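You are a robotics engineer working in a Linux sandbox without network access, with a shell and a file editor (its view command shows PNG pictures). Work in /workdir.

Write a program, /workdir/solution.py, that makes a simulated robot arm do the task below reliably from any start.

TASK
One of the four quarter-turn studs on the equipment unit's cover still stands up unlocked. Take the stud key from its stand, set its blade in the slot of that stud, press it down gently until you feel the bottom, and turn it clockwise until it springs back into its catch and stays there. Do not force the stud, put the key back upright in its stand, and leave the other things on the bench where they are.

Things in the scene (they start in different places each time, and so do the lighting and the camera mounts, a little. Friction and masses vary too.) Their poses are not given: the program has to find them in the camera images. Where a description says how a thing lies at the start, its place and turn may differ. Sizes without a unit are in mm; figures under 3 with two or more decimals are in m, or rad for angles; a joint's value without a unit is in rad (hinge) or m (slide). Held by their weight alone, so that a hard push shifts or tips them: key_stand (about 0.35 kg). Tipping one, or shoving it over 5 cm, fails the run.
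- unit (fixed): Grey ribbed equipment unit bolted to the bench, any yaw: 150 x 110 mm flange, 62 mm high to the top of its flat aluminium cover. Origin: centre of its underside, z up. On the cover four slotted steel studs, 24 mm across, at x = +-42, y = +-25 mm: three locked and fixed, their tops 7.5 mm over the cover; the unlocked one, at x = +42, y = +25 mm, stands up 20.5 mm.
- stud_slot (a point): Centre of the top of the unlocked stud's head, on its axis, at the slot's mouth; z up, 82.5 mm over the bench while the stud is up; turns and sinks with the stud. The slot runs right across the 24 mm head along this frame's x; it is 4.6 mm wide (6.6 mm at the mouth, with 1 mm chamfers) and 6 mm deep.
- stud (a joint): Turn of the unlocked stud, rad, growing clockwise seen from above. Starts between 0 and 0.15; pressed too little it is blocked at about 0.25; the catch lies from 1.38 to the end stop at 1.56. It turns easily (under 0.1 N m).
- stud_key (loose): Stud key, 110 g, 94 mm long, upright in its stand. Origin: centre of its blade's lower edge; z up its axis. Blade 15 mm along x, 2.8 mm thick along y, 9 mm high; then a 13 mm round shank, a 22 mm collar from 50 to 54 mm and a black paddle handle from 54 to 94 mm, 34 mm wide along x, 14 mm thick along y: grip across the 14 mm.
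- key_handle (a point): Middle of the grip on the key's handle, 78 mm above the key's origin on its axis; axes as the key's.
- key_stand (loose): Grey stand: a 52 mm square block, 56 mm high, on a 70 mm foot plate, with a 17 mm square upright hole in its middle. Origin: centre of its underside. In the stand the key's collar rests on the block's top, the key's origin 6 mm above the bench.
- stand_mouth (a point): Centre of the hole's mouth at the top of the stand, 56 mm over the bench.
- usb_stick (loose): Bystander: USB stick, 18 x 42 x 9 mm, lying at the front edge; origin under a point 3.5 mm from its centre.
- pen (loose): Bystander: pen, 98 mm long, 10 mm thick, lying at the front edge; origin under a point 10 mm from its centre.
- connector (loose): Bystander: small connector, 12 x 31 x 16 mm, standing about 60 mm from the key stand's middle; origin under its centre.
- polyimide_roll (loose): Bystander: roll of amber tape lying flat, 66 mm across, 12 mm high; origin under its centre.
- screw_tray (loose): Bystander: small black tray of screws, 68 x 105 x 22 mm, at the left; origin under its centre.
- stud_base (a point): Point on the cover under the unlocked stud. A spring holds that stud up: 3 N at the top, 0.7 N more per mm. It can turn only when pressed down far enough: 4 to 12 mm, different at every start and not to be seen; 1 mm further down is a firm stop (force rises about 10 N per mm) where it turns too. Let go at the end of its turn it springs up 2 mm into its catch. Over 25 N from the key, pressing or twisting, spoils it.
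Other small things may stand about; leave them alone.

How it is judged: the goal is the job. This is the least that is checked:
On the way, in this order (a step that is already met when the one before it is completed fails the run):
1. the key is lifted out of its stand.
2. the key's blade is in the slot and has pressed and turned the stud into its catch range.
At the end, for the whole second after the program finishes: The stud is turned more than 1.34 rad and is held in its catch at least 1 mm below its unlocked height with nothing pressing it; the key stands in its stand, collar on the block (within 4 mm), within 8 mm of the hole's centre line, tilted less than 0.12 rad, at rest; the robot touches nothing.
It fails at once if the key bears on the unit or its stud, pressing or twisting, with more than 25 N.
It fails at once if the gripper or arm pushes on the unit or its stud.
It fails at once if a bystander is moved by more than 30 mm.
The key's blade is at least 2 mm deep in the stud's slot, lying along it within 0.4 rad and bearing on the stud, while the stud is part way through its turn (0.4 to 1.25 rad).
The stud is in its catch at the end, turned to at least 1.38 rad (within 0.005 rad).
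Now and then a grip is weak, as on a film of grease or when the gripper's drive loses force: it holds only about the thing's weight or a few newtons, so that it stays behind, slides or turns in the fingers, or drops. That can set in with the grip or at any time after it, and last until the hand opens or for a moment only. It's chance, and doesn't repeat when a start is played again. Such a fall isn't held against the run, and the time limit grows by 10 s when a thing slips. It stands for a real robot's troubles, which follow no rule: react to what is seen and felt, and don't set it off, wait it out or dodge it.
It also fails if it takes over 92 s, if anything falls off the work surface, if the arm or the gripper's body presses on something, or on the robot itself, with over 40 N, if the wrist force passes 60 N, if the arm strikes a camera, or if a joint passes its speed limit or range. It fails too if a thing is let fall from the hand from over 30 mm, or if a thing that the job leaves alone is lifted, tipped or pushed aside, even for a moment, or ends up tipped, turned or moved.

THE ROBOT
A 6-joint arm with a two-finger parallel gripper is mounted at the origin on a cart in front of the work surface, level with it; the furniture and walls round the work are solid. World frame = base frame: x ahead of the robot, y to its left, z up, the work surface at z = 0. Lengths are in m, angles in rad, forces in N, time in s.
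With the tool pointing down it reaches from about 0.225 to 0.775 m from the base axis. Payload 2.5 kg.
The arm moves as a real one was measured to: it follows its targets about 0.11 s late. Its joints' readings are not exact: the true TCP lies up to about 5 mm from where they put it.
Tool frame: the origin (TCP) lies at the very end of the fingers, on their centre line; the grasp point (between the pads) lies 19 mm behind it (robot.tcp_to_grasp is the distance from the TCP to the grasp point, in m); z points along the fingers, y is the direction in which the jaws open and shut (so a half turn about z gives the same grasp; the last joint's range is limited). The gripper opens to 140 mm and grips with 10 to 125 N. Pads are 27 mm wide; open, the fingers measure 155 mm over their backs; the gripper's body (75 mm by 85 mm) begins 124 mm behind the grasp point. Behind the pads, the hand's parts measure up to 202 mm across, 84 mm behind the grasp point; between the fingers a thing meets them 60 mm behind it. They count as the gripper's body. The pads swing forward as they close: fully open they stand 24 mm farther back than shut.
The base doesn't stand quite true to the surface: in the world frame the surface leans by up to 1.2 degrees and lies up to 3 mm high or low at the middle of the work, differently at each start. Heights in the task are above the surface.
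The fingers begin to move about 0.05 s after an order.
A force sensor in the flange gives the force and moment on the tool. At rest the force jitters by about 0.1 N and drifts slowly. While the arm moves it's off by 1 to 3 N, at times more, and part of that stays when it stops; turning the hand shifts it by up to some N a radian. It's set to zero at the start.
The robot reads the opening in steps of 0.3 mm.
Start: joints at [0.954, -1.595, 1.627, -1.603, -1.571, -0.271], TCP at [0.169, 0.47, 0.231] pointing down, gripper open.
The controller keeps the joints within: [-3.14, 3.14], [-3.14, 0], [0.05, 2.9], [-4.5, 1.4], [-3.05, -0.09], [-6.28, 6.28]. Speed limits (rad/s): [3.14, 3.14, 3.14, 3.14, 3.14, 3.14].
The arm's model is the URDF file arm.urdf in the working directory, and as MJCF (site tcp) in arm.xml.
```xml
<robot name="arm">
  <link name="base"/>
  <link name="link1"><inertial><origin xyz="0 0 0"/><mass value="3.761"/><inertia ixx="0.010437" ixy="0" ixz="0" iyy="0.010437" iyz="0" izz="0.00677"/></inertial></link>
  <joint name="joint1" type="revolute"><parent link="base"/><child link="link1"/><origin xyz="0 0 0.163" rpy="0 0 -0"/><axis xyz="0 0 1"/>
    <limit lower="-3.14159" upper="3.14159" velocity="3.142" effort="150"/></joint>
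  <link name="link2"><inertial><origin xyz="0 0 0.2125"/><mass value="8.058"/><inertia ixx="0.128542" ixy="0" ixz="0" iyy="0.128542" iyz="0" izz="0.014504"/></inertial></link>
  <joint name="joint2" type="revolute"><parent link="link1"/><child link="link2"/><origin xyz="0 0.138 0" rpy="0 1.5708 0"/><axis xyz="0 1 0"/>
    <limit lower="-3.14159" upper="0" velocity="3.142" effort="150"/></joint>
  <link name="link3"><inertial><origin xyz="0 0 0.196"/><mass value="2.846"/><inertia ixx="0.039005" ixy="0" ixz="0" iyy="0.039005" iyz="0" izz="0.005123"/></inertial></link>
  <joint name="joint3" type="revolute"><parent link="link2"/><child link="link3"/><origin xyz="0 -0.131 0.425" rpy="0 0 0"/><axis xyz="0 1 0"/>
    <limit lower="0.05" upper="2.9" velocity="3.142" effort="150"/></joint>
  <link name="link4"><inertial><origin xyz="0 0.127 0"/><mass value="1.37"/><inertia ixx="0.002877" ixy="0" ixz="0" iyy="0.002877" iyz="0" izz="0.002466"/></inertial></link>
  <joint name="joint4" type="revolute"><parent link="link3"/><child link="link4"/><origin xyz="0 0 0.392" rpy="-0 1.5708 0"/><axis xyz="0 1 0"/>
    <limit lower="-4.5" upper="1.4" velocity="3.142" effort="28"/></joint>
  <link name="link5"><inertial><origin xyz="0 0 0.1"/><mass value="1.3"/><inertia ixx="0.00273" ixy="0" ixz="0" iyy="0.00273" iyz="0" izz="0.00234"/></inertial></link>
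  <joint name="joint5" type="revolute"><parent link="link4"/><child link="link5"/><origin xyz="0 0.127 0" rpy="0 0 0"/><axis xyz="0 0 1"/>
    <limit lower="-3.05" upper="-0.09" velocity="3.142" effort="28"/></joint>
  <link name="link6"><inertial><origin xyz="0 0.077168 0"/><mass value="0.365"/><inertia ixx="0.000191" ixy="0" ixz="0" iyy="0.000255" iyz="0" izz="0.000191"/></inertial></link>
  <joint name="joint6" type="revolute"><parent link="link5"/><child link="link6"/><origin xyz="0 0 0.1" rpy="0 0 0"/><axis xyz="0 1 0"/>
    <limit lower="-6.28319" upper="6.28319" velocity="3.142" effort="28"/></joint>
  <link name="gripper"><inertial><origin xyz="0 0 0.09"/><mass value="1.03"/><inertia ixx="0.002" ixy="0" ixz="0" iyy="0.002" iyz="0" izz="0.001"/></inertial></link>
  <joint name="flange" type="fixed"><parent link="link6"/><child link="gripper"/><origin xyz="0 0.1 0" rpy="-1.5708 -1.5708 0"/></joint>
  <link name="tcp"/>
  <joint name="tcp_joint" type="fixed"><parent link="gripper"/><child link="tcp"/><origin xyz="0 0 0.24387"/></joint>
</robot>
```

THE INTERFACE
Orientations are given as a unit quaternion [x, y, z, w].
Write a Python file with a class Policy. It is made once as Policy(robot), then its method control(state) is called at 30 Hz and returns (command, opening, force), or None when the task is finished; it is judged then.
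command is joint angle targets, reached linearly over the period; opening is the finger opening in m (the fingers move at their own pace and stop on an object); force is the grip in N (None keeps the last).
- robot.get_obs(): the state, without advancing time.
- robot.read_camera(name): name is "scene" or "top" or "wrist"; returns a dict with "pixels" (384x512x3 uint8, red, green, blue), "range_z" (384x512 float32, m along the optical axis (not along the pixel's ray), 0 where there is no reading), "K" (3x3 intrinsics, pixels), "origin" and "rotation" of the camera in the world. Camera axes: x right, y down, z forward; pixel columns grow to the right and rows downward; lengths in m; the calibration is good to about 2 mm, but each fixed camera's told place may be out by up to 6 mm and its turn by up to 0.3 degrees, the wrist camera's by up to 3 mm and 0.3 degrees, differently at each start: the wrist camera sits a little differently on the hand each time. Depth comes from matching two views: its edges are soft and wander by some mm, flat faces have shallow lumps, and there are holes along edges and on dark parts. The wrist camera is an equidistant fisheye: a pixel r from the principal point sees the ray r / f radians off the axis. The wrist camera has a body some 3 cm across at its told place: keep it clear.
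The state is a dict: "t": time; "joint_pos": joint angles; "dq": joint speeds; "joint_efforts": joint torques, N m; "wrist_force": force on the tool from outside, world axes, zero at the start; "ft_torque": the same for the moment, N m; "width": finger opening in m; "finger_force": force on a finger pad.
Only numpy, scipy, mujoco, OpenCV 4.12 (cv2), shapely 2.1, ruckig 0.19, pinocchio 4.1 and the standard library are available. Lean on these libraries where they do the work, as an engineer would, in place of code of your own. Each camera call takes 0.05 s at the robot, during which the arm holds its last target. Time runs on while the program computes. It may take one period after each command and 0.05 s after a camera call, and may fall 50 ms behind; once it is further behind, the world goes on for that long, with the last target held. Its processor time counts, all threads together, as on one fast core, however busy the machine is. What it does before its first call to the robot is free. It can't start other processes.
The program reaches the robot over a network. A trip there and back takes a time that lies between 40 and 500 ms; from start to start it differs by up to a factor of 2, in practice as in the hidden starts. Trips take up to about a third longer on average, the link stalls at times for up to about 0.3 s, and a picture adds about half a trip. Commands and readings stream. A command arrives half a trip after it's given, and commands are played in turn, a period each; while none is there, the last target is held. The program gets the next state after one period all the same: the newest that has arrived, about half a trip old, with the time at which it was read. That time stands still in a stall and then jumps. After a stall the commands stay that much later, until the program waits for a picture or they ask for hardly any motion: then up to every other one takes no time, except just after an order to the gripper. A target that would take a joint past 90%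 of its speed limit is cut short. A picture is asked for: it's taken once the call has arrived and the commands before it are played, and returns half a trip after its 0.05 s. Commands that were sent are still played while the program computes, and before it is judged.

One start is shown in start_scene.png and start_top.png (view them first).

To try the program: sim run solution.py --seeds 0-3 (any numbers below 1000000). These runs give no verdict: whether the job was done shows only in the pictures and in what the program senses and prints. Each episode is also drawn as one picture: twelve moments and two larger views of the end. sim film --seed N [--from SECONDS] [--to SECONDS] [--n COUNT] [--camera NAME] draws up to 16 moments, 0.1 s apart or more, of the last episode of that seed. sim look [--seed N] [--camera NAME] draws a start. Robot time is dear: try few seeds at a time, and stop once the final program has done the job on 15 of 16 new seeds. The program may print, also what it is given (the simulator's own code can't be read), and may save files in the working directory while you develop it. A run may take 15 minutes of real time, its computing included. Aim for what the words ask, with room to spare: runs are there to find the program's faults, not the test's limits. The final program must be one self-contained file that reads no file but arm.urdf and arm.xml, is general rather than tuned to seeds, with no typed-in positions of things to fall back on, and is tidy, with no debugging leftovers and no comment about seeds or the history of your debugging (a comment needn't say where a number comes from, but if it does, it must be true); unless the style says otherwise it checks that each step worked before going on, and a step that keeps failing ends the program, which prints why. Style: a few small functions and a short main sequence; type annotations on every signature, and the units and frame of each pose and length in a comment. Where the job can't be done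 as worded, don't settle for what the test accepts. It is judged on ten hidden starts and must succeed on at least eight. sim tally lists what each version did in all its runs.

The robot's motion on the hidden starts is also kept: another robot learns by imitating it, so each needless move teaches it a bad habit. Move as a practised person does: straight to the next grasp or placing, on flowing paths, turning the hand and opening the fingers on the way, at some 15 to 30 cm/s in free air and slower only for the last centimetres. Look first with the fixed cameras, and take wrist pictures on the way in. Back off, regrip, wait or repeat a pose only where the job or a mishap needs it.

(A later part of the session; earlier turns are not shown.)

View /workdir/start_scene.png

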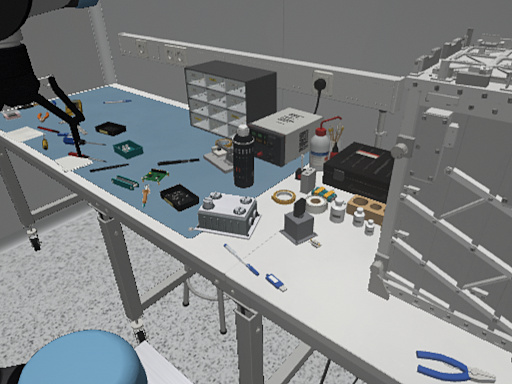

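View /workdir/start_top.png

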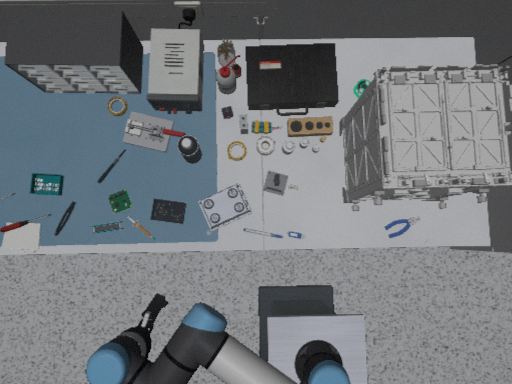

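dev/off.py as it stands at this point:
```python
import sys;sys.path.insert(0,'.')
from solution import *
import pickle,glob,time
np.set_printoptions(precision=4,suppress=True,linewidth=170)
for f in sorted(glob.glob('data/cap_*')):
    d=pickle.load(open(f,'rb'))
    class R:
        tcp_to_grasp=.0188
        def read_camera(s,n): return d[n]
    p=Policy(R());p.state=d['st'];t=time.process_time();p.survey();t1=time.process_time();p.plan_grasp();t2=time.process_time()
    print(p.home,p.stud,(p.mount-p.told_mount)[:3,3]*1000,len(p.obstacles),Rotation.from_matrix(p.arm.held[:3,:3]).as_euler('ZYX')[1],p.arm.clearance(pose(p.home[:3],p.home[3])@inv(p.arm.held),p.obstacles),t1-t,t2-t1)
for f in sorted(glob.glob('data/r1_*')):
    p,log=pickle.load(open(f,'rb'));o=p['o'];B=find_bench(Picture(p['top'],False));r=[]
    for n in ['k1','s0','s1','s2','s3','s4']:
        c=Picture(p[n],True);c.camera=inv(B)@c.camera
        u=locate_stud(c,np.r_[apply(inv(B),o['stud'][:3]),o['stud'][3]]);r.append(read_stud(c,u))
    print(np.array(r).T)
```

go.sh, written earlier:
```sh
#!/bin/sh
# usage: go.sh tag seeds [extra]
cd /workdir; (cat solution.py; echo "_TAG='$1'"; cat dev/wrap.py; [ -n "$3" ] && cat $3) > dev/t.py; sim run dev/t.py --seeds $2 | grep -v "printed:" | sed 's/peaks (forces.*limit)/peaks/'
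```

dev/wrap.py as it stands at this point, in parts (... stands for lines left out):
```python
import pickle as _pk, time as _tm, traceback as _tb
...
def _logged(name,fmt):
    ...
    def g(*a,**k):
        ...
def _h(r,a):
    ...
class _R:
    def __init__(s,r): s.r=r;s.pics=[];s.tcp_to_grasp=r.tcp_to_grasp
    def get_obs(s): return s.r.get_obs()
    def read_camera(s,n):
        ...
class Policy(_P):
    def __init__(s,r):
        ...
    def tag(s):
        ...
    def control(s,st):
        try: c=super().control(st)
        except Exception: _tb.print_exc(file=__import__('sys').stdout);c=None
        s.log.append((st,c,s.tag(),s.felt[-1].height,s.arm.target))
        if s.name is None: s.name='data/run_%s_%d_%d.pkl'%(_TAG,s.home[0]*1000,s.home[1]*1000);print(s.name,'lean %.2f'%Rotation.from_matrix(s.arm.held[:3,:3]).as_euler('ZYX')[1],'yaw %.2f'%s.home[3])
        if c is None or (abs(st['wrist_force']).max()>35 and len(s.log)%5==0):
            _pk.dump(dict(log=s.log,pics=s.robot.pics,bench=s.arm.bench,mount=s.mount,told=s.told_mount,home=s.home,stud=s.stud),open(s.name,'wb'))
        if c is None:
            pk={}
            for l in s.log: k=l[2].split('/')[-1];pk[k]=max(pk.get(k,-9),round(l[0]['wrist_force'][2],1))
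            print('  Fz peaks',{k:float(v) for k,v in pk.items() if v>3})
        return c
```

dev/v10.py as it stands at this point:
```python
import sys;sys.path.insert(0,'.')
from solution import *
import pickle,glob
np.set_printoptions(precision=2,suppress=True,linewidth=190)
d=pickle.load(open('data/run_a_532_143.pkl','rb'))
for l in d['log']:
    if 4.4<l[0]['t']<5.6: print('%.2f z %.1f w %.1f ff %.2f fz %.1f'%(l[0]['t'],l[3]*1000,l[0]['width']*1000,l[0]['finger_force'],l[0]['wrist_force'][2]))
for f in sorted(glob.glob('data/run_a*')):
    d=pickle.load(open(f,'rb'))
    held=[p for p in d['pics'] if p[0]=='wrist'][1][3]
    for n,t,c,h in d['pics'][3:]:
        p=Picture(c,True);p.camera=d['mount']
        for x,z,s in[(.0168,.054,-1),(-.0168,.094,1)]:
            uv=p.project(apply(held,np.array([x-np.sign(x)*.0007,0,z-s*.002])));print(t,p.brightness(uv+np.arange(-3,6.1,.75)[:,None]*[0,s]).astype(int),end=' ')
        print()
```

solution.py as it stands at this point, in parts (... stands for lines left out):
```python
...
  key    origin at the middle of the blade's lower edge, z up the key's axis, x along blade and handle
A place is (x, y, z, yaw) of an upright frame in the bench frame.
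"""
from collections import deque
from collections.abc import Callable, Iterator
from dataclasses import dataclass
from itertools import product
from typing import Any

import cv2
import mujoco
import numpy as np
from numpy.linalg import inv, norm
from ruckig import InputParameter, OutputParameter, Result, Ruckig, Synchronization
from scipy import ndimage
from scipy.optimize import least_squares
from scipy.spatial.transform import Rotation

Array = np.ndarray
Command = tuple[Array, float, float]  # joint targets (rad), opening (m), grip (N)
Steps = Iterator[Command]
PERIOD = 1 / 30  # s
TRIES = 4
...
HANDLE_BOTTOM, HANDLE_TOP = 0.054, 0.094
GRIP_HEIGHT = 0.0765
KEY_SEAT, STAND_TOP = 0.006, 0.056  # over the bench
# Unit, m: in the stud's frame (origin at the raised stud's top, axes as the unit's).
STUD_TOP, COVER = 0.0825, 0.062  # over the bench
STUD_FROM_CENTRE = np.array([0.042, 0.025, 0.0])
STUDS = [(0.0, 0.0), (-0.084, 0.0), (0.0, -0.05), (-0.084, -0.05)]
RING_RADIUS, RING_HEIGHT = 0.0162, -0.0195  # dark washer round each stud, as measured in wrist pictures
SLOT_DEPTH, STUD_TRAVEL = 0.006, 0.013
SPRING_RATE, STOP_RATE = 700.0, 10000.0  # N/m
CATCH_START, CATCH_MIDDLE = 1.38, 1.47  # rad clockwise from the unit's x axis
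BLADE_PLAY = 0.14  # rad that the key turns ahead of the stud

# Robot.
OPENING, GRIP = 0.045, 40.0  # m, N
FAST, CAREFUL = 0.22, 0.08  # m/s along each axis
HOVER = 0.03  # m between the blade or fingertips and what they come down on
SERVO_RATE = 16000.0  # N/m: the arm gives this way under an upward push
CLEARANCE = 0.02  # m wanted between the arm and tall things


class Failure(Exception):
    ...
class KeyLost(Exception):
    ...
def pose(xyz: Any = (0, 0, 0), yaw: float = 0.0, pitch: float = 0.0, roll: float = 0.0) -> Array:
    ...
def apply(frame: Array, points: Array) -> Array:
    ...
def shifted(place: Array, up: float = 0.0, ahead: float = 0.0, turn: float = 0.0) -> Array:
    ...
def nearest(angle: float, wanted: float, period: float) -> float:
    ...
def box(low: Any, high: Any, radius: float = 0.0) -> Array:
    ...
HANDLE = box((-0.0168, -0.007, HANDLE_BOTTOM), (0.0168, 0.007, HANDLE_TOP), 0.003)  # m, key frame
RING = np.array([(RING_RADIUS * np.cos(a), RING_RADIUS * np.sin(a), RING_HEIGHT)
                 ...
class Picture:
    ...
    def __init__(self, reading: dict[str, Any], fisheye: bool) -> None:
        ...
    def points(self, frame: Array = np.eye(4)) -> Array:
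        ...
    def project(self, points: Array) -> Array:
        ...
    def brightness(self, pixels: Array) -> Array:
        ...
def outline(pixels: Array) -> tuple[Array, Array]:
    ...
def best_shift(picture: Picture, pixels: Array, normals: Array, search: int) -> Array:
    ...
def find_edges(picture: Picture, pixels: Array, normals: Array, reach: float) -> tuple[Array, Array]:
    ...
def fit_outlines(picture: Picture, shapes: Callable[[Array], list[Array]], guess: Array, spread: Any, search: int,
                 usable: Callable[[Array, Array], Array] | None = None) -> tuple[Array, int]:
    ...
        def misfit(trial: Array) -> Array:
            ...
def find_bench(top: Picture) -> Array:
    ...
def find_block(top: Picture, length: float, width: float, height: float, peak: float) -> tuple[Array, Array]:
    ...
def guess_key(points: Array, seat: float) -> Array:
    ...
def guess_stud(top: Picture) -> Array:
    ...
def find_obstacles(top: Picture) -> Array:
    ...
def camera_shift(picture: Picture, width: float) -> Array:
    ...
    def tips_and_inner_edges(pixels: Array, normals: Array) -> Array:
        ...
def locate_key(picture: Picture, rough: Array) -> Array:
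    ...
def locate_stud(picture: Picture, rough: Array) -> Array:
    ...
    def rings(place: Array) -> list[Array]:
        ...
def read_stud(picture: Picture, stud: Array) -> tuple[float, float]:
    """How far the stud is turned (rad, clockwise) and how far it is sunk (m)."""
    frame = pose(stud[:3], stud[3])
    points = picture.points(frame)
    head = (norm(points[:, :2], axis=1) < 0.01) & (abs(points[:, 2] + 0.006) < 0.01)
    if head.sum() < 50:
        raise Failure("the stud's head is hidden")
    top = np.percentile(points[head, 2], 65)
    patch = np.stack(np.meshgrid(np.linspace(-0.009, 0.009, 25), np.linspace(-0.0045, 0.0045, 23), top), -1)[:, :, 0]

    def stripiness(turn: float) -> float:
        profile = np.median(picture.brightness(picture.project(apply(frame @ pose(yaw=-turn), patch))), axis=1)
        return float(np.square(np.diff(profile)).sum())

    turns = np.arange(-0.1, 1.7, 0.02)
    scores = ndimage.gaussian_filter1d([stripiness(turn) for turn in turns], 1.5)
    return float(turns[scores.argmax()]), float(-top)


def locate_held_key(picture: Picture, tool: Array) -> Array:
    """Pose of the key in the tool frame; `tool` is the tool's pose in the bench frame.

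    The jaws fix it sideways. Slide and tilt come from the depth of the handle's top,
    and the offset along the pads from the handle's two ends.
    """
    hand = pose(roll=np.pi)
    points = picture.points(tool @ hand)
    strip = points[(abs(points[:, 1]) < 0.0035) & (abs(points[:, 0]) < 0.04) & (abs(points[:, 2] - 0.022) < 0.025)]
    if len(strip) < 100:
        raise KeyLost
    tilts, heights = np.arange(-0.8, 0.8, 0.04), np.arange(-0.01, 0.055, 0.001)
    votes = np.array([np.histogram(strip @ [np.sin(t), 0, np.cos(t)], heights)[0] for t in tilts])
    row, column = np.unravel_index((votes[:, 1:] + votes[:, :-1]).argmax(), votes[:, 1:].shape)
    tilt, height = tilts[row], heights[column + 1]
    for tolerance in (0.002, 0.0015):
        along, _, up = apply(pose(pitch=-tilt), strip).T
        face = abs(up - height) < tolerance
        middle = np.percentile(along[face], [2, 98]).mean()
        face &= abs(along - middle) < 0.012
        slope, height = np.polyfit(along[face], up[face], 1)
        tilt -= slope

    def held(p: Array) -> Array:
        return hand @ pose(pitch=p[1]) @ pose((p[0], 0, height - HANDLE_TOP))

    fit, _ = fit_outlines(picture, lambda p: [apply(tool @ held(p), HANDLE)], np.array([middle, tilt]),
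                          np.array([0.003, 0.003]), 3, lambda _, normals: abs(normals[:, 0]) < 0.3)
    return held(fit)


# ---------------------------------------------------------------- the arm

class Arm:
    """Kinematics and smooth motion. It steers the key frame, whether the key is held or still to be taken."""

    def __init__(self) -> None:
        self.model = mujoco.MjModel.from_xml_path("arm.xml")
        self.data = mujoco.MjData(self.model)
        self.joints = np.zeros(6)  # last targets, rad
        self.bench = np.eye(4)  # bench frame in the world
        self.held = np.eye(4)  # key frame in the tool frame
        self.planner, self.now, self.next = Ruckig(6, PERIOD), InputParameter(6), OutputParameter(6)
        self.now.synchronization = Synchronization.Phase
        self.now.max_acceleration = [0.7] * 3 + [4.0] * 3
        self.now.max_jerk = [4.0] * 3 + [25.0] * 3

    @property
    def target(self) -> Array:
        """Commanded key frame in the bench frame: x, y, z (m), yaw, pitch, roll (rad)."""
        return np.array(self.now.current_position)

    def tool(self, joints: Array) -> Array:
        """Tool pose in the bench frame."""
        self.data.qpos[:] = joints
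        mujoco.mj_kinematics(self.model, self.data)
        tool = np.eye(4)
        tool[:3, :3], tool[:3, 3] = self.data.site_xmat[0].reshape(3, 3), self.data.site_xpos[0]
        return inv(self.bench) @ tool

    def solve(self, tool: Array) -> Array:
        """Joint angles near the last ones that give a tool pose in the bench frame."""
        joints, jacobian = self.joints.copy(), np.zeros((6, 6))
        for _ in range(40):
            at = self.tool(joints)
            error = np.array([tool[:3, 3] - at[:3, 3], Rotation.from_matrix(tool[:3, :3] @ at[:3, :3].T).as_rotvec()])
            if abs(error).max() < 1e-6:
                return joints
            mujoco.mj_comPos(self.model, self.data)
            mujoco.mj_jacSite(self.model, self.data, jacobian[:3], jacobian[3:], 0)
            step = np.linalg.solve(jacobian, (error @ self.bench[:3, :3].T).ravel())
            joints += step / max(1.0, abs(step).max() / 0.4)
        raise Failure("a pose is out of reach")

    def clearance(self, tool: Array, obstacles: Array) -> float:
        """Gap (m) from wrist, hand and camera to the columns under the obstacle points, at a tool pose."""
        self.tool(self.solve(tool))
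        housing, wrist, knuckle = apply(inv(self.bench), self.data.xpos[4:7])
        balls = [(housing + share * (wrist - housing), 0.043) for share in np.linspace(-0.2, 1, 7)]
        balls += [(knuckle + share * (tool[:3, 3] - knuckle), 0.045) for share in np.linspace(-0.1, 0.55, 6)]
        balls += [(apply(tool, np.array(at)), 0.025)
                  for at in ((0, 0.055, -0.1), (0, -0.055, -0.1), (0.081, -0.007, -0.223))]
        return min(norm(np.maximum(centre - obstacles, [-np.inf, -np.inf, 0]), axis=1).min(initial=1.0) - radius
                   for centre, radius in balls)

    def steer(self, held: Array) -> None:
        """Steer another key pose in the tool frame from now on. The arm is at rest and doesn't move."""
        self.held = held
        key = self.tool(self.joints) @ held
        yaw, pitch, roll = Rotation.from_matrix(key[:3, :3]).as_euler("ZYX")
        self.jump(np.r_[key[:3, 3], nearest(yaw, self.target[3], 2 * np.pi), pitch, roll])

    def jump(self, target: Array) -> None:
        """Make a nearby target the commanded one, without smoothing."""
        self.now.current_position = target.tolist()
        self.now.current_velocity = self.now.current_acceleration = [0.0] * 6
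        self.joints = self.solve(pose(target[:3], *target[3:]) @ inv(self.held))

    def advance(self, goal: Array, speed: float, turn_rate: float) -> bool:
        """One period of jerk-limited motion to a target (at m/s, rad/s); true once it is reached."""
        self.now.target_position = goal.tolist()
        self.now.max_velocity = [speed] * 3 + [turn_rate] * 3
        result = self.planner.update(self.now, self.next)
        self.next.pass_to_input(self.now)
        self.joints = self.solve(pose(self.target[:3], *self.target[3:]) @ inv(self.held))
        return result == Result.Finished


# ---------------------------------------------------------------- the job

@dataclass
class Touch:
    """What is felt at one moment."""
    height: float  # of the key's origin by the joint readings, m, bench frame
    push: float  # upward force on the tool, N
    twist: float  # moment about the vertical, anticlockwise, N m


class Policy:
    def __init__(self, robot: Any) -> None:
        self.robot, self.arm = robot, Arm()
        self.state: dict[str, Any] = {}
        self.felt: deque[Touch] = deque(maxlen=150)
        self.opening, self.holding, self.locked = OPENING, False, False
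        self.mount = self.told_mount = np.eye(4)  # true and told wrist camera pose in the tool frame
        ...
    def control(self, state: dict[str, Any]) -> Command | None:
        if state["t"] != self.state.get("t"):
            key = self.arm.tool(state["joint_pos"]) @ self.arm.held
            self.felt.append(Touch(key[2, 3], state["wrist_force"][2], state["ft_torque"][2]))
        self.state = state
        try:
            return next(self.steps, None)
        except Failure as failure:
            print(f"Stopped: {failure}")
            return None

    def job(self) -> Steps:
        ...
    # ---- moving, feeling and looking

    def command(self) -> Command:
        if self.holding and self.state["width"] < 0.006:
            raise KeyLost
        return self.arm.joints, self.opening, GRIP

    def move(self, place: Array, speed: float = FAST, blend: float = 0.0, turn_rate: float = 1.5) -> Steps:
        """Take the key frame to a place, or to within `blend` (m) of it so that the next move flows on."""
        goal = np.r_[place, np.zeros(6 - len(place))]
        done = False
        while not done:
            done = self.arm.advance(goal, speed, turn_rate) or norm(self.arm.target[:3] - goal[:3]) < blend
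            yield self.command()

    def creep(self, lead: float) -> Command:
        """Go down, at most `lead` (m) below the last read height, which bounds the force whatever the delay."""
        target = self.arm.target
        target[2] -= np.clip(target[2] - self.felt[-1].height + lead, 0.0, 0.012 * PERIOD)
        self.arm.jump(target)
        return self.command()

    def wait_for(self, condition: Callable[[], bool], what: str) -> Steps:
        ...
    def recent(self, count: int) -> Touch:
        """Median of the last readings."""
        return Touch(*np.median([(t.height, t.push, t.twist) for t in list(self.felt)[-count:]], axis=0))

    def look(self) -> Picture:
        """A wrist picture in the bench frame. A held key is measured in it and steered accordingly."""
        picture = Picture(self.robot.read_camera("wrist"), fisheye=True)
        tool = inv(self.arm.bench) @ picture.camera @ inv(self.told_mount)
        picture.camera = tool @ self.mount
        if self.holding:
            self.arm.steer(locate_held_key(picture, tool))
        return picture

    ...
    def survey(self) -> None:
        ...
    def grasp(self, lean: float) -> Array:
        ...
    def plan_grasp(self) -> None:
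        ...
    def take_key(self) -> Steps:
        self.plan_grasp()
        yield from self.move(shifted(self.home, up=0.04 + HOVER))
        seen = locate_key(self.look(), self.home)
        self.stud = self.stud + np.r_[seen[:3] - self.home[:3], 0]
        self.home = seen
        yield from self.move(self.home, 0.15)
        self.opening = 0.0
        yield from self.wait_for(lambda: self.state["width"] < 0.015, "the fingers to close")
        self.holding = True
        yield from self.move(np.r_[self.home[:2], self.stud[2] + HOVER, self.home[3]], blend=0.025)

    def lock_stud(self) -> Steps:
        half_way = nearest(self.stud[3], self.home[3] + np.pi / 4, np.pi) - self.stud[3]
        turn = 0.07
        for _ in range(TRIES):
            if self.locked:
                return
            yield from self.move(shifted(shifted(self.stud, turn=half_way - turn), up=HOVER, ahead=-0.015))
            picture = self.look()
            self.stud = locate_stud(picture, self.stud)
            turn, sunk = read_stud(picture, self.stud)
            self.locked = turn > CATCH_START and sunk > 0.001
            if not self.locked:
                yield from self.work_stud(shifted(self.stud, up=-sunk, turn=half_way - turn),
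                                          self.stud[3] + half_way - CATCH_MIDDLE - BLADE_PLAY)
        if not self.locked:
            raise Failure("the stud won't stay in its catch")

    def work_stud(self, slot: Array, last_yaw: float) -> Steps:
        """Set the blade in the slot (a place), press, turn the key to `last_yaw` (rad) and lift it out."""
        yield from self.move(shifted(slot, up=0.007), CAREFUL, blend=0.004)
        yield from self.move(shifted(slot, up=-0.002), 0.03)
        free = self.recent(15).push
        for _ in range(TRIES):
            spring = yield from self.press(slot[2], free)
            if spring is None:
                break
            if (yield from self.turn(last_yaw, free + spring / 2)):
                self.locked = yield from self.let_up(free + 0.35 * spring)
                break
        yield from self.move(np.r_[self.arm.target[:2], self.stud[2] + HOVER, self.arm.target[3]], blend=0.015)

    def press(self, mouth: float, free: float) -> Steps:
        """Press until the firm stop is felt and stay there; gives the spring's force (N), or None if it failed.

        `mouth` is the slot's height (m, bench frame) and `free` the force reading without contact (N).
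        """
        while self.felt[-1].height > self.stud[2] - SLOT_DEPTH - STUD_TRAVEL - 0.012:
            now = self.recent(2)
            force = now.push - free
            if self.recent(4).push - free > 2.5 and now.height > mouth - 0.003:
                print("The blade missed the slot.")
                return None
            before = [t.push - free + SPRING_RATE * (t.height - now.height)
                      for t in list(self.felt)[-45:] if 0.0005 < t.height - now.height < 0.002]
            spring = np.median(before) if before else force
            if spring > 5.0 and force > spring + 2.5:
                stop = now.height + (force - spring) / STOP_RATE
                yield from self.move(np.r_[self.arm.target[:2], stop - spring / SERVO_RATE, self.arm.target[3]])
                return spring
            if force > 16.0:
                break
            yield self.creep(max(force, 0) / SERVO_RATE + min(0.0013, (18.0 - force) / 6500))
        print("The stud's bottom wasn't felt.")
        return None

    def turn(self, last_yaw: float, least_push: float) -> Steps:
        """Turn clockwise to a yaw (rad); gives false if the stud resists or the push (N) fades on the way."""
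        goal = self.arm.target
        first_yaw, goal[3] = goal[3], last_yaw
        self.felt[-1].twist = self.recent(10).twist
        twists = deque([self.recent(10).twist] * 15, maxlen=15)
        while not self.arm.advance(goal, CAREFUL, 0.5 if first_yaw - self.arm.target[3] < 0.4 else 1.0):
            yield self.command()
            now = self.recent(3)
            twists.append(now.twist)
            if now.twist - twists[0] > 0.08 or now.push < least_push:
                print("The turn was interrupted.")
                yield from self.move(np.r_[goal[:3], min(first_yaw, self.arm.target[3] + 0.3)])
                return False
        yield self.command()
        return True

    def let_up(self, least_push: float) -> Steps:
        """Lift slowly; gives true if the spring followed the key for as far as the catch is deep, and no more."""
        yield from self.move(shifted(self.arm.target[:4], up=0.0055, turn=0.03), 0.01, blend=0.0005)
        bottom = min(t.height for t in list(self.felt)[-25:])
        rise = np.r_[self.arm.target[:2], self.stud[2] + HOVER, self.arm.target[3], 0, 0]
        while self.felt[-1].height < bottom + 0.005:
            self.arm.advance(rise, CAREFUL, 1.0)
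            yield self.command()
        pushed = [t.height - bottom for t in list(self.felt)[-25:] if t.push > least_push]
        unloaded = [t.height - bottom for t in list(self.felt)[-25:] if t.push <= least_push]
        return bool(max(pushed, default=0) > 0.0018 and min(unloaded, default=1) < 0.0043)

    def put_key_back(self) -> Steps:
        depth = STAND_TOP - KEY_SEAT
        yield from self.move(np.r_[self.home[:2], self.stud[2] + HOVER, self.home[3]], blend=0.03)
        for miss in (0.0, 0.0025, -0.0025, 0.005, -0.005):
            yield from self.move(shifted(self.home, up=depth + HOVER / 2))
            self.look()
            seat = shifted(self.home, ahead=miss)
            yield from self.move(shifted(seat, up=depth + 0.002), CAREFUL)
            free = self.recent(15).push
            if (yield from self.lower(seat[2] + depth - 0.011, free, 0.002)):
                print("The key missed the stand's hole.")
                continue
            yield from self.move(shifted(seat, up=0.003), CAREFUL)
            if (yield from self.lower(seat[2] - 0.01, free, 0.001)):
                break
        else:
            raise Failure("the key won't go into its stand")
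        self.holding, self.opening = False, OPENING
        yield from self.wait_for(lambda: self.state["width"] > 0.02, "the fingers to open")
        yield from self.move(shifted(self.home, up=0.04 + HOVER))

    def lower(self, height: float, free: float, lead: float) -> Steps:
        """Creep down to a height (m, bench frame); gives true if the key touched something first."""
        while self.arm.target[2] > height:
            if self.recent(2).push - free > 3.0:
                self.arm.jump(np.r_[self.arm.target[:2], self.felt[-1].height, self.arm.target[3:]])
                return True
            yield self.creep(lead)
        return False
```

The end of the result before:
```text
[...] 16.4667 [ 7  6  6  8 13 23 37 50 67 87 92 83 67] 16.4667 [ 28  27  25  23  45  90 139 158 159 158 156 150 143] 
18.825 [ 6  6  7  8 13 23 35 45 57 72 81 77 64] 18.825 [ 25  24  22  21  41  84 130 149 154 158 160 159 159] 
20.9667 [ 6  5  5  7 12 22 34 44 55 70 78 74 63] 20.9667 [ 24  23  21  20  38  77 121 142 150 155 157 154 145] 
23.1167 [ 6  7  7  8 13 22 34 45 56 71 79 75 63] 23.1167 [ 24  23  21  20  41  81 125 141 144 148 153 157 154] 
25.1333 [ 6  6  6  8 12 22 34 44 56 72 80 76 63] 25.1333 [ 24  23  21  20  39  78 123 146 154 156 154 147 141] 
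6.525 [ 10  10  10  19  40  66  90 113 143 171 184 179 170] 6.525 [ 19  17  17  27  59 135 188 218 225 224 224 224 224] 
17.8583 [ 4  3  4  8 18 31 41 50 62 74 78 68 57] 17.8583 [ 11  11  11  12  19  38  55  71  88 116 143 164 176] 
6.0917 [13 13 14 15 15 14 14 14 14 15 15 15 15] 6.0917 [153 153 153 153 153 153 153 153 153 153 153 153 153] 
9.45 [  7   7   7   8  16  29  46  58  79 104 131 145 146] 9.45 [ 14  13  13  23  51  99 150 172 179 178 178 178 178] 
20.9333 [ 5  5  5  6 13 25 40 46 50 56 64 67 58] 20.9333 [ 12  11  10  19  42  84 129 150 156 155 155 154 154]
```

```bash
cd /workdir; python - <<'E'
import re
s=open('solution.py').read()
def rep(a,b,cnt=1):
    global s
    assert s.count(a)>=1,a
    s=s.replace(a,b)
def between(a,b,new):
    global s
    i=s.index(a);j=s.index(b,i);s=s[:i]+new+s[j:]
rep("InputParameter, OutputParameter, Result, Ruckig, Synchronization","InputParameter, Ruckig, Trajectory")
between("def locate_held_key","# ---------------------------------------------------------------- the arm",'''def locate_held_key(picture: Picture, tool: Array, before: Array) -> Array:
    """Pose of the key in the tool frame, given the tool's pose in the bench frame and the key's pose before.

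    The jaws fix it sideways. Slide and tilt come from the depth of the handle's top, and the offset
    along the pads from that face's far edge. A change within the noise of all three is ignored.
    """
    hand = pose(roll=np.pi)
    points = picture.points(tool @ hand)
    strip = points[(abs(points[:, 1]) < 0.0035) & (abs(points[:, 0]) < 0.04) & (abs(points[:, 2] - 0.022) < 0.025)]
    if len(strip) < 100:
        raise KeyLost
    tilts, heights = np.arange(-0.8, 0.8, 0.04), np.arange(-0.01, 0.055, 0.001)
    votes = np.array([np.histogram(strip @ [np.sin(t), 0, np.cos(t)], heights)[0] for t in tilts])
    row, column = np.unravel_index((votes[:, 1:] + votes[:, :-1]).argmax(), votes[:, 1:].shape)
    tilt, height = tilts[row], heights[column + 1]
    for tolerance in (0.002, 0.0015):
        along, _, up = apply(pose(pitch=-tilt), strip).T
        face = abs(up - height) < tolerance
        face &= abs(along - np.median(along[face])) < 0.011
        slope, height = np.polyfit(along[face], up[face], 1)
        tilt -= slope

    def held(offset: Array) -> Array:
        return hand @ pose(pitch=tilt) @ pose((offset[0], 0, height - HANDLE_TOP))

    pivot = apply(inv(held(np.zeros(1))) @ before, np.array([0, 0, GRIP_HEIGHT]))
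    offset, _ = fit_outlines(picture, lambda p: [apply(tool @ held(p), HANDLE)], pivot[:1], 0.003, 6,
                             lambda _, normals: normals[:, 1] > 0.95)
    change = inv(before) @ held(offset)
    shift = apply(change, np.array([0, 0, HANDLE_TOP])) - [0, 0, HANDLE_TOP]
    return held(offset) if (abs(np.array([shift[0], shift[2], change[0, 2]])) > [0.001, 0.0015, 0.03]).any() else before


''')
between("        self.planner, self.now","    def tool(self",'''        self.target = np.zeros(6)  # commanded key frame in the bench frame: x, y, z (m), yaw, pitch, roll (rad)
        self.goal = np.zeros(6)  # the target once all strokes are done
        self.strokes: list[Stroke] = []

''')
between("    def jump(self","# ---------------------------------------------------------------- the job",'''    def jump(self, target: Array) -> None:
        """Drop all strokes and make a nearby target the commanded one."""
        self.goal, self.strokes = target, []
        self.advance()

    def start(self, goal: Array, speed: float, turn_rate: float) -> None:
        """Add a straight, jerk-limited stroke (at m/s, rad/s) to a goal. Strokes that overlap round the corner."""
        step, self.goal = goal - self.goal, goal
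        size = np.maximum([norm(step[:3]), norm(step[3:])], 1e-4)
        request, profile = InputParameter(1), Trajectory(1)
        request.current_position, request.target_position = [1.0], [0.0]
        request.max_velocity, request.max_acceleration, request.max_jerk = (
            [min(limits / size)] for limits in ((speed, turn_rate), (0.7, 4.0), (5.0, 25.0)))
        Ruckig(1).calculate(request, profile)
        self.strokes.append(Stroke(step, profile))

    def advance(self) -> float:
        """Move the targets on by one period; gives the time (s) that the strokes still take."""
        for stroke in self.strokes:
            stroke.time += PERIOD
        self.strokes = [stroke for stroke in self.strokes if stroke.time < stroke.profile.duration]
        self.target = self.goal - sum(s.step * s.profile.at_time(s.time)[0][0] for s in self.strokes)
        self.joints = self.solve(pose(self.target[:3], *self.target[3:]) @ inv(self.held))
        return max((stroke.profile.duration - stroke.time for stroke in self.strokes), default=0.0)


''')
rep('''class Arm:''','''@dataclass
class Stroke:
    """A straight move under way."""
    step: Array  # change of the arm's target, m and rad
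    profile: Trajectory  # share of the step that is still to go
    time: float = 0.0  # s since it began


class Arm:''')
between("    def move(self","    def creep",'''    def move(self, place: Array, speed: float = FAST, overlap: float = 0.0, turn_rate: float = 1.8) -> Steps:
        """Take the key frame to a place. The next move may begin `overlap` (s) before this one ends."""
        self.arm.start(np.r_[place, np.zeros(6 - len(place))], speed, turn_rate)
        while self.arm.advance() > overlap:
            yield self.command()
        yield self.command()

    def over(self, height: float) -> Array:
        """The place straight over or under the arm's goal, at a height (m, bench frame)."""
        return np.r_[self.arm.goal[:2], height, self.arm.goal[3]]

''')
rep("target = self.arm.target\n","target = self.arm.target.copy()\n")
rep("FAST, CAREFUL = 0.22, 0.08  # m/s along each axis","FAST, CAREFUL = 0.27, 0.08  # m/s")
rep("locate_held_key(picture, tool))","locate_held_key(picture, tool, self.arm.held))")
rep("self.move(np.r_[self.home[:2], self.stud[2] + HOVER, self.home[3]], blend=0.025)","self.move(self.over(self.stud[2] + HOVER), overlap=0.4)")
rep('''CAREFUL, blend=0.004)
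        yield from self.move(shifted(slot, up=-0.002), 0.03)''','''CAREFUL, overlap=0.2)
        yield from self.move(shifted(slot, up=-0.002), 0.03)''')
rep("self.move(np.r_[self.arm.target[:2], self.stud[2] + HOVER, self.arm.target[3]], blend=0.015)","self.move(self.over(self.stud[2] + HOVER), overlap=0.3)")
rep("self.move(np.r_[self.arm.target[:2], stop - spring / SERVO_RATE, self.arm.target[3]])","self.move(self.over(stop - spring / SERVO_RATE))")
rep("min(0.0013,","min(0.0015,")
between("    def turn(self","    def put_key_back",'''    def turn(self, last_yaw: float, least_push: float) -> Steps:
        """Turn clockwise to a yaw (rad); gives false if the stud resists or the push (N) fades on the way."""
        first = self.arm.goal
        twists = deque([self.recent(10).twist] * 15, maxlen=15)
        for step in self.move(np.r_[first[:3], last_yaw], turn_rate=0.8):
            yield step
            now = self.recent(3)
            twists.append(now.twist)
            if now.twist - twists[0] > 0.08 or now.push < least_push:
                print("The turn was interrupted.")
                self.arm.jump(self.arm.target)
                yield from self.move(np.r_[first[:3], min(first[3], self.arm.target[3] + 0.3)])
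                return False
        return True

    def let_up(self, least_push: float) -> Steps:
        """Lift out of the slot; gives true if the spring followed the key as far as the catch is deep, no more."""
        bottom = self.recent(5).height
        self.felt.clear()
        yield from self.move(shifted(self.arm.goal[:4], up=0.005, turn=0.03), 0.012, overlap=0.05)
        yield from self.move(self.over(self.stud[2] + HOVER), 0.15, overlap=0.3)
        yield from self.wait_for(lambda: self.felt[-1].height > bottom + 0.0035 and self.felt[-1].push < least_push,
                                 "the key to leave the stud")
        pushed = [t.height - bottom for t in self.felt if t.push > least_push]
        unloaded = [t.height - bottom for t in self.felt if t.push <= least_push]
        return bool(max(pushed, default=0) > 0.0018 and min(unloaded) < 0.0043)

''')
rep('''                self.locked = yield from self.let_up(free + 0.35 * spring)
                break''','''                self.locked = yield from self.let_up(free + 0.35 * spring)
                return''')
between("        depth = STAND_TOP - KEY_SEAT\n        yield","    def lower",'''        depth = STAND_TOP - KEY_SEAT
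        for miss in (0.0, 0.0015, -0.0015, 0.003, -0.003, 0.005, -0.005):
            yield from self.move(shifted(self.home, up=depth + (0.01 if miss else HOVER)))
            self.look()
            seat = shifted(self.home, ahead=miss)
            yield from self.move(shifted(seat, up=depth + 0.0015), CAREFUL)
            free = self.recent(15).push
            if (yield from self.lower(seat[2] + depth - 0.002, free, 0.002)):
                print("The key missed the stand's hole.")
                continue
            yield from self.move(shifted(seat, up=0.0015), CAREFUL)
            if (yield from self.lower(seat[2] - 0.01, free, 0.001)):
                break
        else:
            raise Failure("the key won't go into its stand")
        self.holding, self.opening = False, OPENING
        yield from self.wait_for(lambda: self.state["width"] > 0.02, "the fingers to open")
        yield from self.move(shifted(self.home, up=0.04 + HOVER))

''')
rep('''        while self.arm.target[2] > height:
            if self.recent(2).push - free > 3.0:
                self.arm.jump(np.r_[self.arm.target[:2], self.felt[-1].height, self.arm.target[3:]])''','''        while self.felt[-1].height > height:
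            if self.recent(2).push - free > 3.0:
                yield from self.move(self.over(self.felt[-1].height + 0.0003))''')
rep('''        return self.arm.joints, self.opening, GRIP''','''        weak = self.holding and self.state["finger_force"] < GRIP / 2
        return self.arm.joints, self.opening, 2 * GRIP if weak else GRIP''')
rep('''self.state["width"] < 0.015, "the f''','''self.state["width"] < 0.0145, "the f''')
open('solution.py','w').write(s)
w=open('dev/wrap.py').read()
w=w.replace("            print('  Fz peaks'","""            ff=[(l[0]['t'],l[0]['finger_force'],l[2]) for l in s.log if l[1] is not None and l[1][1]==0 and .008<l[0]['width']<.0145 and l[0]['finger_force']<25 and 'wait' not in l[2]]
            if len(ff)>1: print('  WEAK',len(ff),ff[1],ff[-1],np.median([f[1] for f in ff]))
            print('  Fz peaks'""")
open('dev/wrap.py','w').write(w)
E
cat > dev/v11.py <<'E'
import sys;sys.path.insert(0,'.')
import solution
from solution import *
import pickle,glob
np.set_printoptions(precision=3,suppress=True,linewidth=190)
src=open('solution.py').read().replace("    return held(offset) if","    print(shift*1000,change[0,2])\n    return held(offset) if");exec(src)
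for f in sorted(glob.glob('data/run_a*')):
    d=pickle.load(open(f,'rb'))
    held=[p for p in d['pics'] if p[0]=='wrist'][1][3]
    for n,t,c,h in d['pics'][3:]:
        p=Picture(c,True);p.camera=d['mount']
        try:locate_held_key(p,np.eye(4),held)
        except KeyLost: print('lost')
E
python dev/v11.py; dev/go.sh b 3-6
```

```text
[-0.333  0.    -0.092] 0.0033611971867843417
[-0.436  0.    -0.149] -4.3240639292473945e-05
[-0.172  0.    -0.315] -0.010256920663456709
[-0.293  0.    -0.315] -0.014548006445415776
[-0.408  0.    -0.34 ] -0.012819062569576243
[-0.239  0.    -0.298] -0.005893616341945181
[-0.296  0.    -0.255] -0.010692999047009332
[-0.36   0.    -0.295] -0.01477818746693627
[-0.363  0.    -0.624] -0.00015323723479434732
[-0.363  0.    -0.57 ] 0.0030507660932963298
lost
[-0.086  0.    -0.149] 0.008970786389069377
[-0.203  0.    -0.218] 0.007670447348926174
seed 3: stopped at 12.72 s: the program stopped with an error, or used up its computing time (12.72 s, 0.05 s of it while the program computed)
  peaks: {'wrist_N': 14.79, 'joint_speed': 0.25}
    Traceback (most recent call last):
      File "/workdir/dev/t.py", line 720, in control
        s.log.append((st,c,s.tag(),s.felt[-1].height,s.arm.target))
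                                   ~~~~~~^^^^
    IndexError: deque index out of range
    data/run_b_436_119.pkl lean 0.00 yaw -0.35
      2.8 locate_key (array([ 0.4335,  0.125 ,  0.0039, -0.2384]), array([ -2.9249,   5.9803,  -2.1314, 113.751 ]))
      6.2 locate_held_key (array([0., 0., 0.]), array([0., 0., 0.]))
      6.2 locate_stud (array([0.5279, 0.3414, 0.0804, 0.5281]), array([ 2.2727,  4.078 ,  0.0484, 20.108 ]))
      6.2 read_stud [ 0.12   -0.0014]
seed 4: stopped at 19.13 s: the program stopped with an error, or used up its computing time (19.13 s, 0.08 s of it while the program computed)
  peaks: {'wrist_N': 15.54, 'joint_speed': 0.63}
    Traceback (most recent call last):
      File "/workdir/dev/t.py", line 720, in control
        s.log.append((st,c,s.tag(),s.felt[-1].height,s.arm.target))
                                   ~~~~~~^^^^
    IndexError: deque index out of range
    data/run_b_609_14.pkl lean -0.20 yaw -0.86
      3.5 locate_key (array([ 0.6167,  0.0112,  0.0108, -0.7902]), array([ 6.8615, -3.3983,  4.7821, 74.6814]))
      7.3 locate_held_key (array([ 0.,  0., -0.]), array([-0.,  0., -0.]))
      7.3 locate_stud (array([0.5215, 0.2685, 0.0861, 3.6522]), array([-4.2098, -1.7059, -1.1723, 29.6204]))
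      7.3 read_stud [ 1.64   -0.0003]
    The blade missed the slot.
      10.4 locate_held_key (array([ 0.,  0., -0.]), array([-0.,  0., -0.]))
      10.4 locate_stud (array([0.5212, 0.2685, 0.0864, 3.6508]), array([-0.3459, -0.0337,  0.3381, -1.4227]))
      10.4 read_stud [-0.02    0.0001]
seed 5: stopped at 12.77 s: the program stopped with an error, or used up its computing time (12.77 s, 0.13 s of it while the program computed)
  peaks: {'wrist_N': 15.94, 'joint_speed': 0.27}
    Traceback (most recent call last):
      File "/workdir/dev/t.py", line 720, in control
        s.log.append((st,c,s.tag(),s.felt[-1].height,s.arm.target))
                                   ~~~~~~^^^^
    IndexError: deque index out of range
    data/run_b_491_38.pkl lean 0.00 yaw -0.69
      3.2 locate_key (array([ 0.4923,  0.04  ,  0.0057, -0.7464]), array([  0.7331,   1.9403,  -0.2576, -54.3311]))
      6.5 locate_held_key (array([0., 0., 0.]), array([0., 0., 0.]))
      6.5 locate_stud (array([0.4859, 0.2478, 0.0822, 3.5293]), array([-4.9035, -0.2823, -0.0416, -3.3933]))
      6.5 read_stud [ 0.04   -0.0002]
seed 6: stopped at 14.11 s: the program stopped with an error, or used up its computing time (14.11 s, 0.06 s of it while the program computed)
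  peaks: {'wrist_N': 14.71, 'joint_speed': 0.25}
    Traceback (most recent call last):
      File "/workdir/dev/t.py", line 720, in control
        s.log.append((st,c,s.tag(),s.felt[-1].height,s.arm.target))
                                   ~~~~~~^^^^
    IndexError: deque index out of range
    data/run_b_455_19.pkl lean 0.00 yaw 1.13
      3.2 locate_key (array([0.4538, 0.0242, 0.0074, 1.23  ]), array([-1.6156,  4.1815,  1.4281, 99.2368]))
      7.1 locate_held_key (array([0., 0., 0.]), array([0., 0., 0.]))
      7.1 locate_stud (array([0.5745, 0.2639, 0.0852, 5.2325]), array([-0.7528, -3.6857,  1.2719, -8.0272]))
      7.1 read_stud [0.06   0.0006]
seed 3 drawn, picture: /workdir/pics/film_21_3.png
seed 4 drawn, picture: /workdir/pics/film_21_4.png
seed 5 drawn, picture: /workdir/pics/film_21_5.png
seed 6 drawn, picture: /workdir/pics/film_21_6.png
4 run
```

```bash
cd /workdir; sim film --seed 4 --from 3.3 --to 11 --n 4 --camera wrist;  sim film --seed 4 --from 3.3 --to 6.3 --n 4 --camera top; ls -t pics | head -3
```

View /workdir/pics/film_21_4.png

```text
picture: /workdir/pics/part_1_4.png
picture: /workdir/pics/part_2_4.png
part_2_4.png
part_1_4.png
film_21_6.png
```

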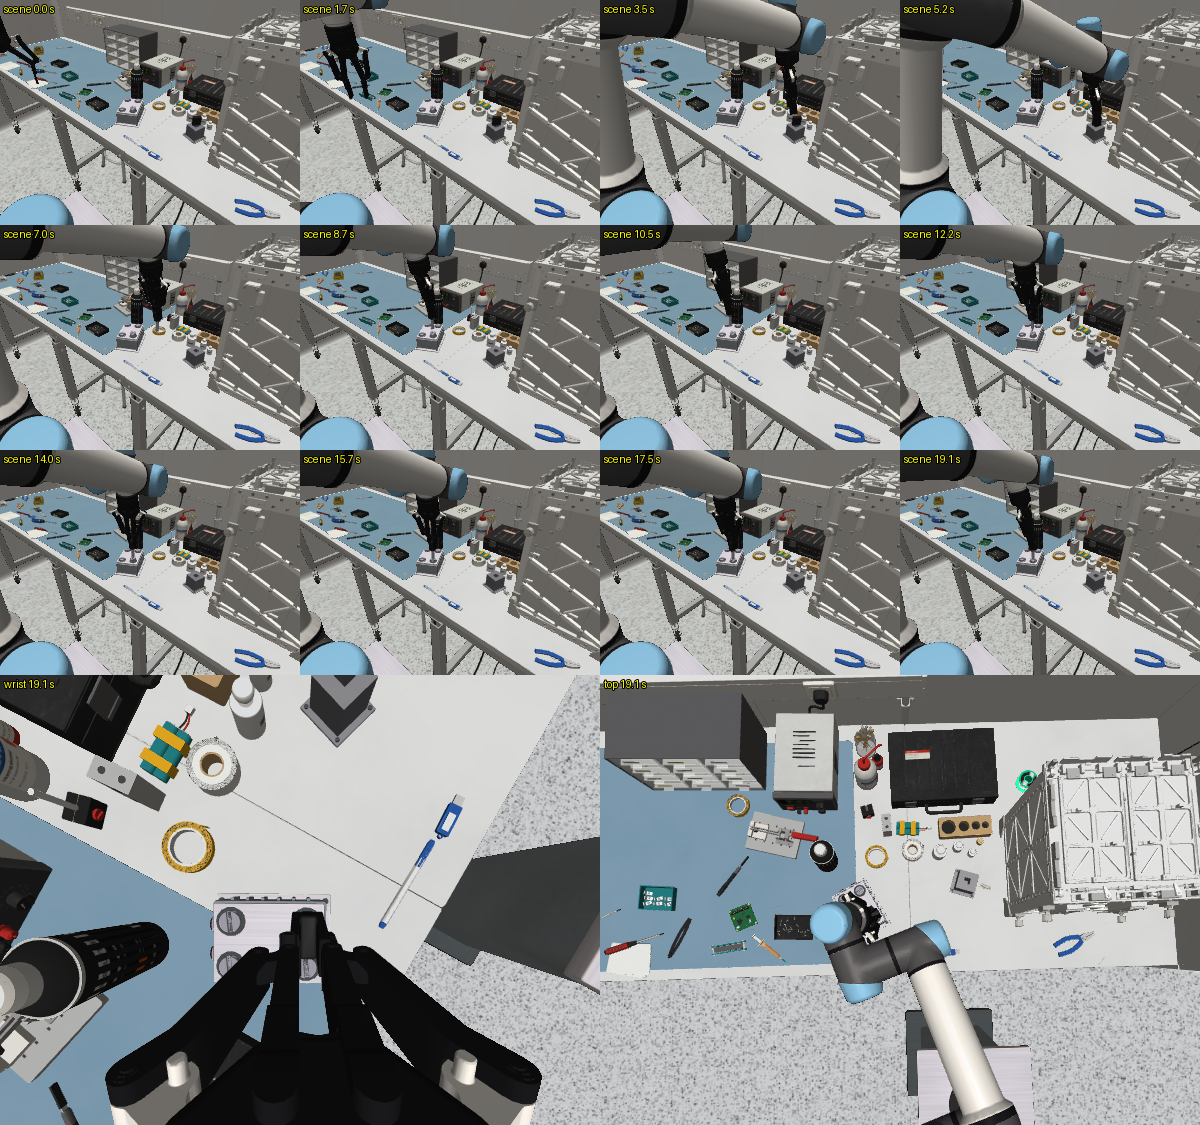

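View /workdir/pics/part_2_4.png

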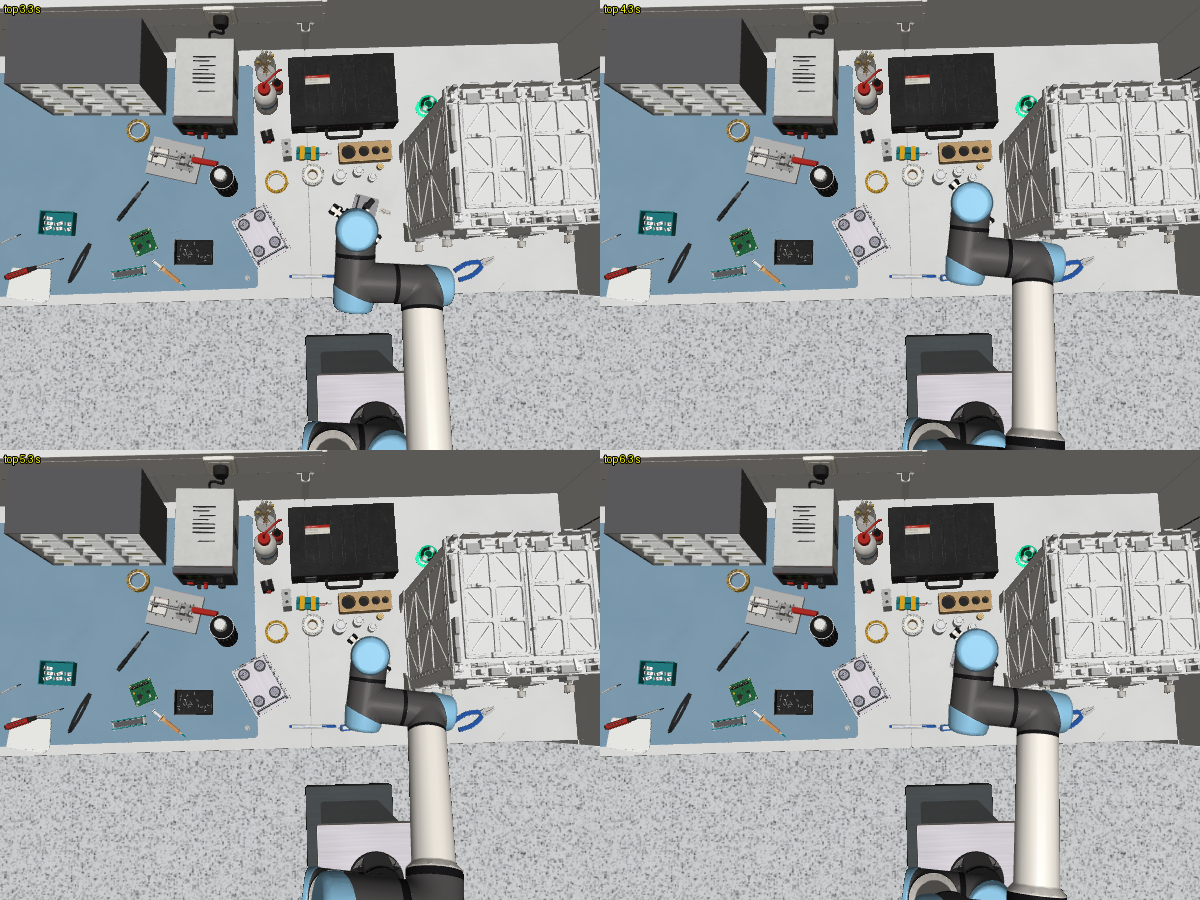

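```bash
cd /workdir; cat > dev/ed.py <<'E'
s=open('/workdir/solution.py').read()
def rep(a,b):
    global s
    assert s.count(a)>=1,a
    s=s.replace(a,b)
def between(a,b,new):
    global s
    i=s.index(a);j=s.index(b,i) if b else len(s);s=s[:i]+new+s[j:]
def save(): open('/workdir/solution.py','w').write(s)
E
python - <<'E'
exec(open('dev/ed.py').read())
rep('''    top = np.percentile(points[head, 2], 65)
''','''    top = np.percentile(points[head, 2], 65)
    cover = (norm(points[:, :2] + STUD_FROM_CENTRE[:2], axis=1) < 0.045) & (abs(points[:, 2] - RING_HEIGHT) < 0.005)
    sunk = STUD_TOP - COVER - top + np.median(points[cover, 2])
''')
rep("turns = np.arange(-0.1, 1.7, 0.02)","turns = np.arange(0.0, (END_STOP if sunk > 0.001 else BLOCKED) + 0.01, 0.02)")
rep("float(-top)","float(sunk)")
rep("CATCH_START, CATCH_MIDDLE = 1.38, 1.47","BLOCKED, CATCH_START, CATCH_MIDDLE, END_STOP = 0.25, 1.38, 1.47, 1.56")
rep("up=HOVER, ahead=-0.015))","up=HOVER, ahead=-aside))")
rep('''            if self.locked:
                return
''','''            if self.locked:
                return
            eye = (inv(self.arm.held) @ self.mount)[:3, 3]
            aside = max(0.012, 0.04 - 0.3 * eye[0])  # m to stay short, so that the key doesn't hide the stud
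''')
rep("max(0.012, 0.04 - 0.3 * eye[0])","max(0.012, 0.047 - 0.4 * eye[0])")
rep('''        bottom = self.recent(5).height
        self.felt.clear()
''','''        bottom, began = self.recent(5).height, self.state["t"]
''')
rep('''        pushed = [t.height - bottom for t in self.felt if t.push > least_push]
        unloaded = [t.height - bottom for t in self.felt if t.push <= least_push]''','''        pushed = [t.height - bottom for t in self.felt if t.time >= began and t.push > least_push]
        unloaded = [t.height - bottom for t in self.felt if t.time >= began and t.push <= least_push]''')
rep('''    height: float  # of the key''','''    time: float  # s
    height: float  # of the key''')
rep("Touch(key[2, 3],",'Touch(state["t"], key[2, 3],')
rep("[(t.height, t.push, t.twist) for t in list(self.felt)[-count:]]","list(self.felt)[-count:]")
rep("@dataclass\nclass Touch:","class Touch(NamedTuple):")
rep("import Any","import Any, NamedTuple")
save()
E
python dev/off.py | tail -8; dev/go.sh b 3-6
```

```text
[[0.     0.12   0.1    0.1    0.1    0.1   ]
 [0.0003 0.0005 0.0004 0.0003 0.0004 0.0005]]
[[ 0.      0.14    0.12    0.12    0.12    0.1   ]
 [ 0.0001  0.0002  0.0001 -0.0002 -0.0002 -0.0001]]
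[[0.     0.04   0.04   0.     0.02   0.02  ]
 [0.0007 0.0008 0.0005 0.0007 0.0007 0.0003]]
[[0.     0.12   0.12   0.1    0.06   0.1   ]
 [0.0006 0.0006 0.0007 0.0007 0.0007 0.0007]]
seed 3: ran (21.01 s)
  peaks: {'wrist_N': 19.97, 'joint_speed': 0.45}
    data/run_b_436_119.pkl lean 0.00 yaw -0.35
      2.7 locate_key (array([ 0.4335,  0.125 ,  0.0039, -0.2299]), array([ -2.9379,   5.9686,  -2.1238, 122.205 ]))
      6.2 locate_held_key (array([0., 0., 0.]), array([0., 0., 0.]))
      6.2 locate_stud (array([0.5279, 0.3415, 0.0806, 0.5287]), array([ 2.2845,  4.1389,  0.2165, 20.7128]))
      6.2 read_stud [0.12 0.  ]
      14.6 locate_held_key (array([0., 0., 0.]), array([0., 0., 0.]))
    The stud is locked and the key is back in its stand.
      Fz peaks {'take_key': 12.3, 'wait_for': 18.6, 'press': 14.0, 'turn': 14.3, 'let_up': 6.1, 'lower': 15.5}
seed 4: ran (23.77 s, 0.06 s of it while the program computed)
  peaks: {'wrist_N': 15.7, 'joint_speed': 0.28}
    data/run_b_609_14.pkl lean -0.20 yaw -0.86
      3.5 locate_key (array([ 0.6166,  0.0112,  0.0108, -0.7819]), array([ 6.8401, -3.408 ,  4.7784, 83.023 ]))
      7.3 locate_held_key (array([ 0.,  0., -0.]), array([-0.,  0., -0.]))
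      7.3 locate_stud (array([0.5215, 0.2687, 0.0861, 3.6523]), array([-4.2627, -1.5144, -1.1858, 29.6545]))
      7.3 read_stud [0.     0.0004]
      17.4 locate_held_key (array([ 0.,  0., -0.]), array([-0.,  0., -0.]))
    The stud is locked and the key is back in its stand.
      Fz peaks {'wait_for': 12.2, 'press': 14.5, 'turn': 14.9, 'let_up': 9.0, 'lower': 11.7}
seed 5: ran (23.22 s, 0.06 s of it while the program computed)
  peaks: {'wrist_N': 16.75, 'joint_speed': 0.35}
    data/run_b_491_38.pkl lean 0.00 yaw -0.69
      3.1 locate_key (array([ 0.4923,  0.04  ,  0.0057, -0.7479]), array([  0.7345,   1.9436,  -0.2596, -55.8864]))
    The key slipped out of the fingers.
      5.9 locate_key (array([ 0.4921,  0.04  ,  0.0058, -0.7593]), array([ -0.1322,  -0.0013,   0.0291, -11.3912]))
      9.2 locate_held_key (array([0., 0., 0.]), array([0., 0., 0.]))
      9.2 locate_stud (array([0.4859, 0.2478, 0.0823, 3.5289]), array([-4.7982, -0.3097, -0.0154, -3.7653]))
      9.2 read_stud [0.06   0.0005]
      17.4 locate_held_key (array([0., 0., 0.]), array([0., 0., 0.]))
    The stud is locked and the key is back in its stand.
      WEAK 13 (4.9167, 7.285532131791115, 'take_key') (5.275, 0.0, 'lock_stud') 5.446849912405014
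      Fz peaks {'take_key': 3.5, 'wait_for': 16.2, 'press': 16.1, 'turn': 15.8, 'let_up': 7.2, 'lower': 14.8}
seed 6: ran (23.54 s, 0.06 s of it while the program computed)
  peaks: {'wrist_N': 19.02, 'joint_speed': 0.39}
    data/run_b_455_19.pkl lean 0.00 yaw 1.13
      3.2 locate_key (array([0.4538, 0.0242, 0.0074, 1.23  ]), array([-1.6156,  4.1815,  1.4281, 99.2368]))
      7.1 locate_held_key (array([0., 0., 0.]), array([0., 0., 0.]))
      7.1 locate_stud (array([0.5745, 0.2639, 0.0853, 5.2328]), array([-0.7287, -3.6762,  1.3882, -7.7398]))
      7.1 read_stud [0.06   0.0004]
      16.5 locate_held_key (array([0., 0., 0.]), array([0., 0., 0.]))
    The stud is locked and the key is back in its stand.
      Fz peaks {'wait_for': 18.8, 'press': 14.9, 'turn': 15.2, 'let_up': 7.3, 'lower': 16.6}
seed 3 drawn, picture: /workdir/pics/film_25_3.png
seed 4 drawn, picture: /workdir/pics/film_25_4.png
seed 5 drawn, picture: /workdir/pics/film_25_5.png
seed 6 drawn, picture: /workdir/pics/film_25_6.png
4 run
```

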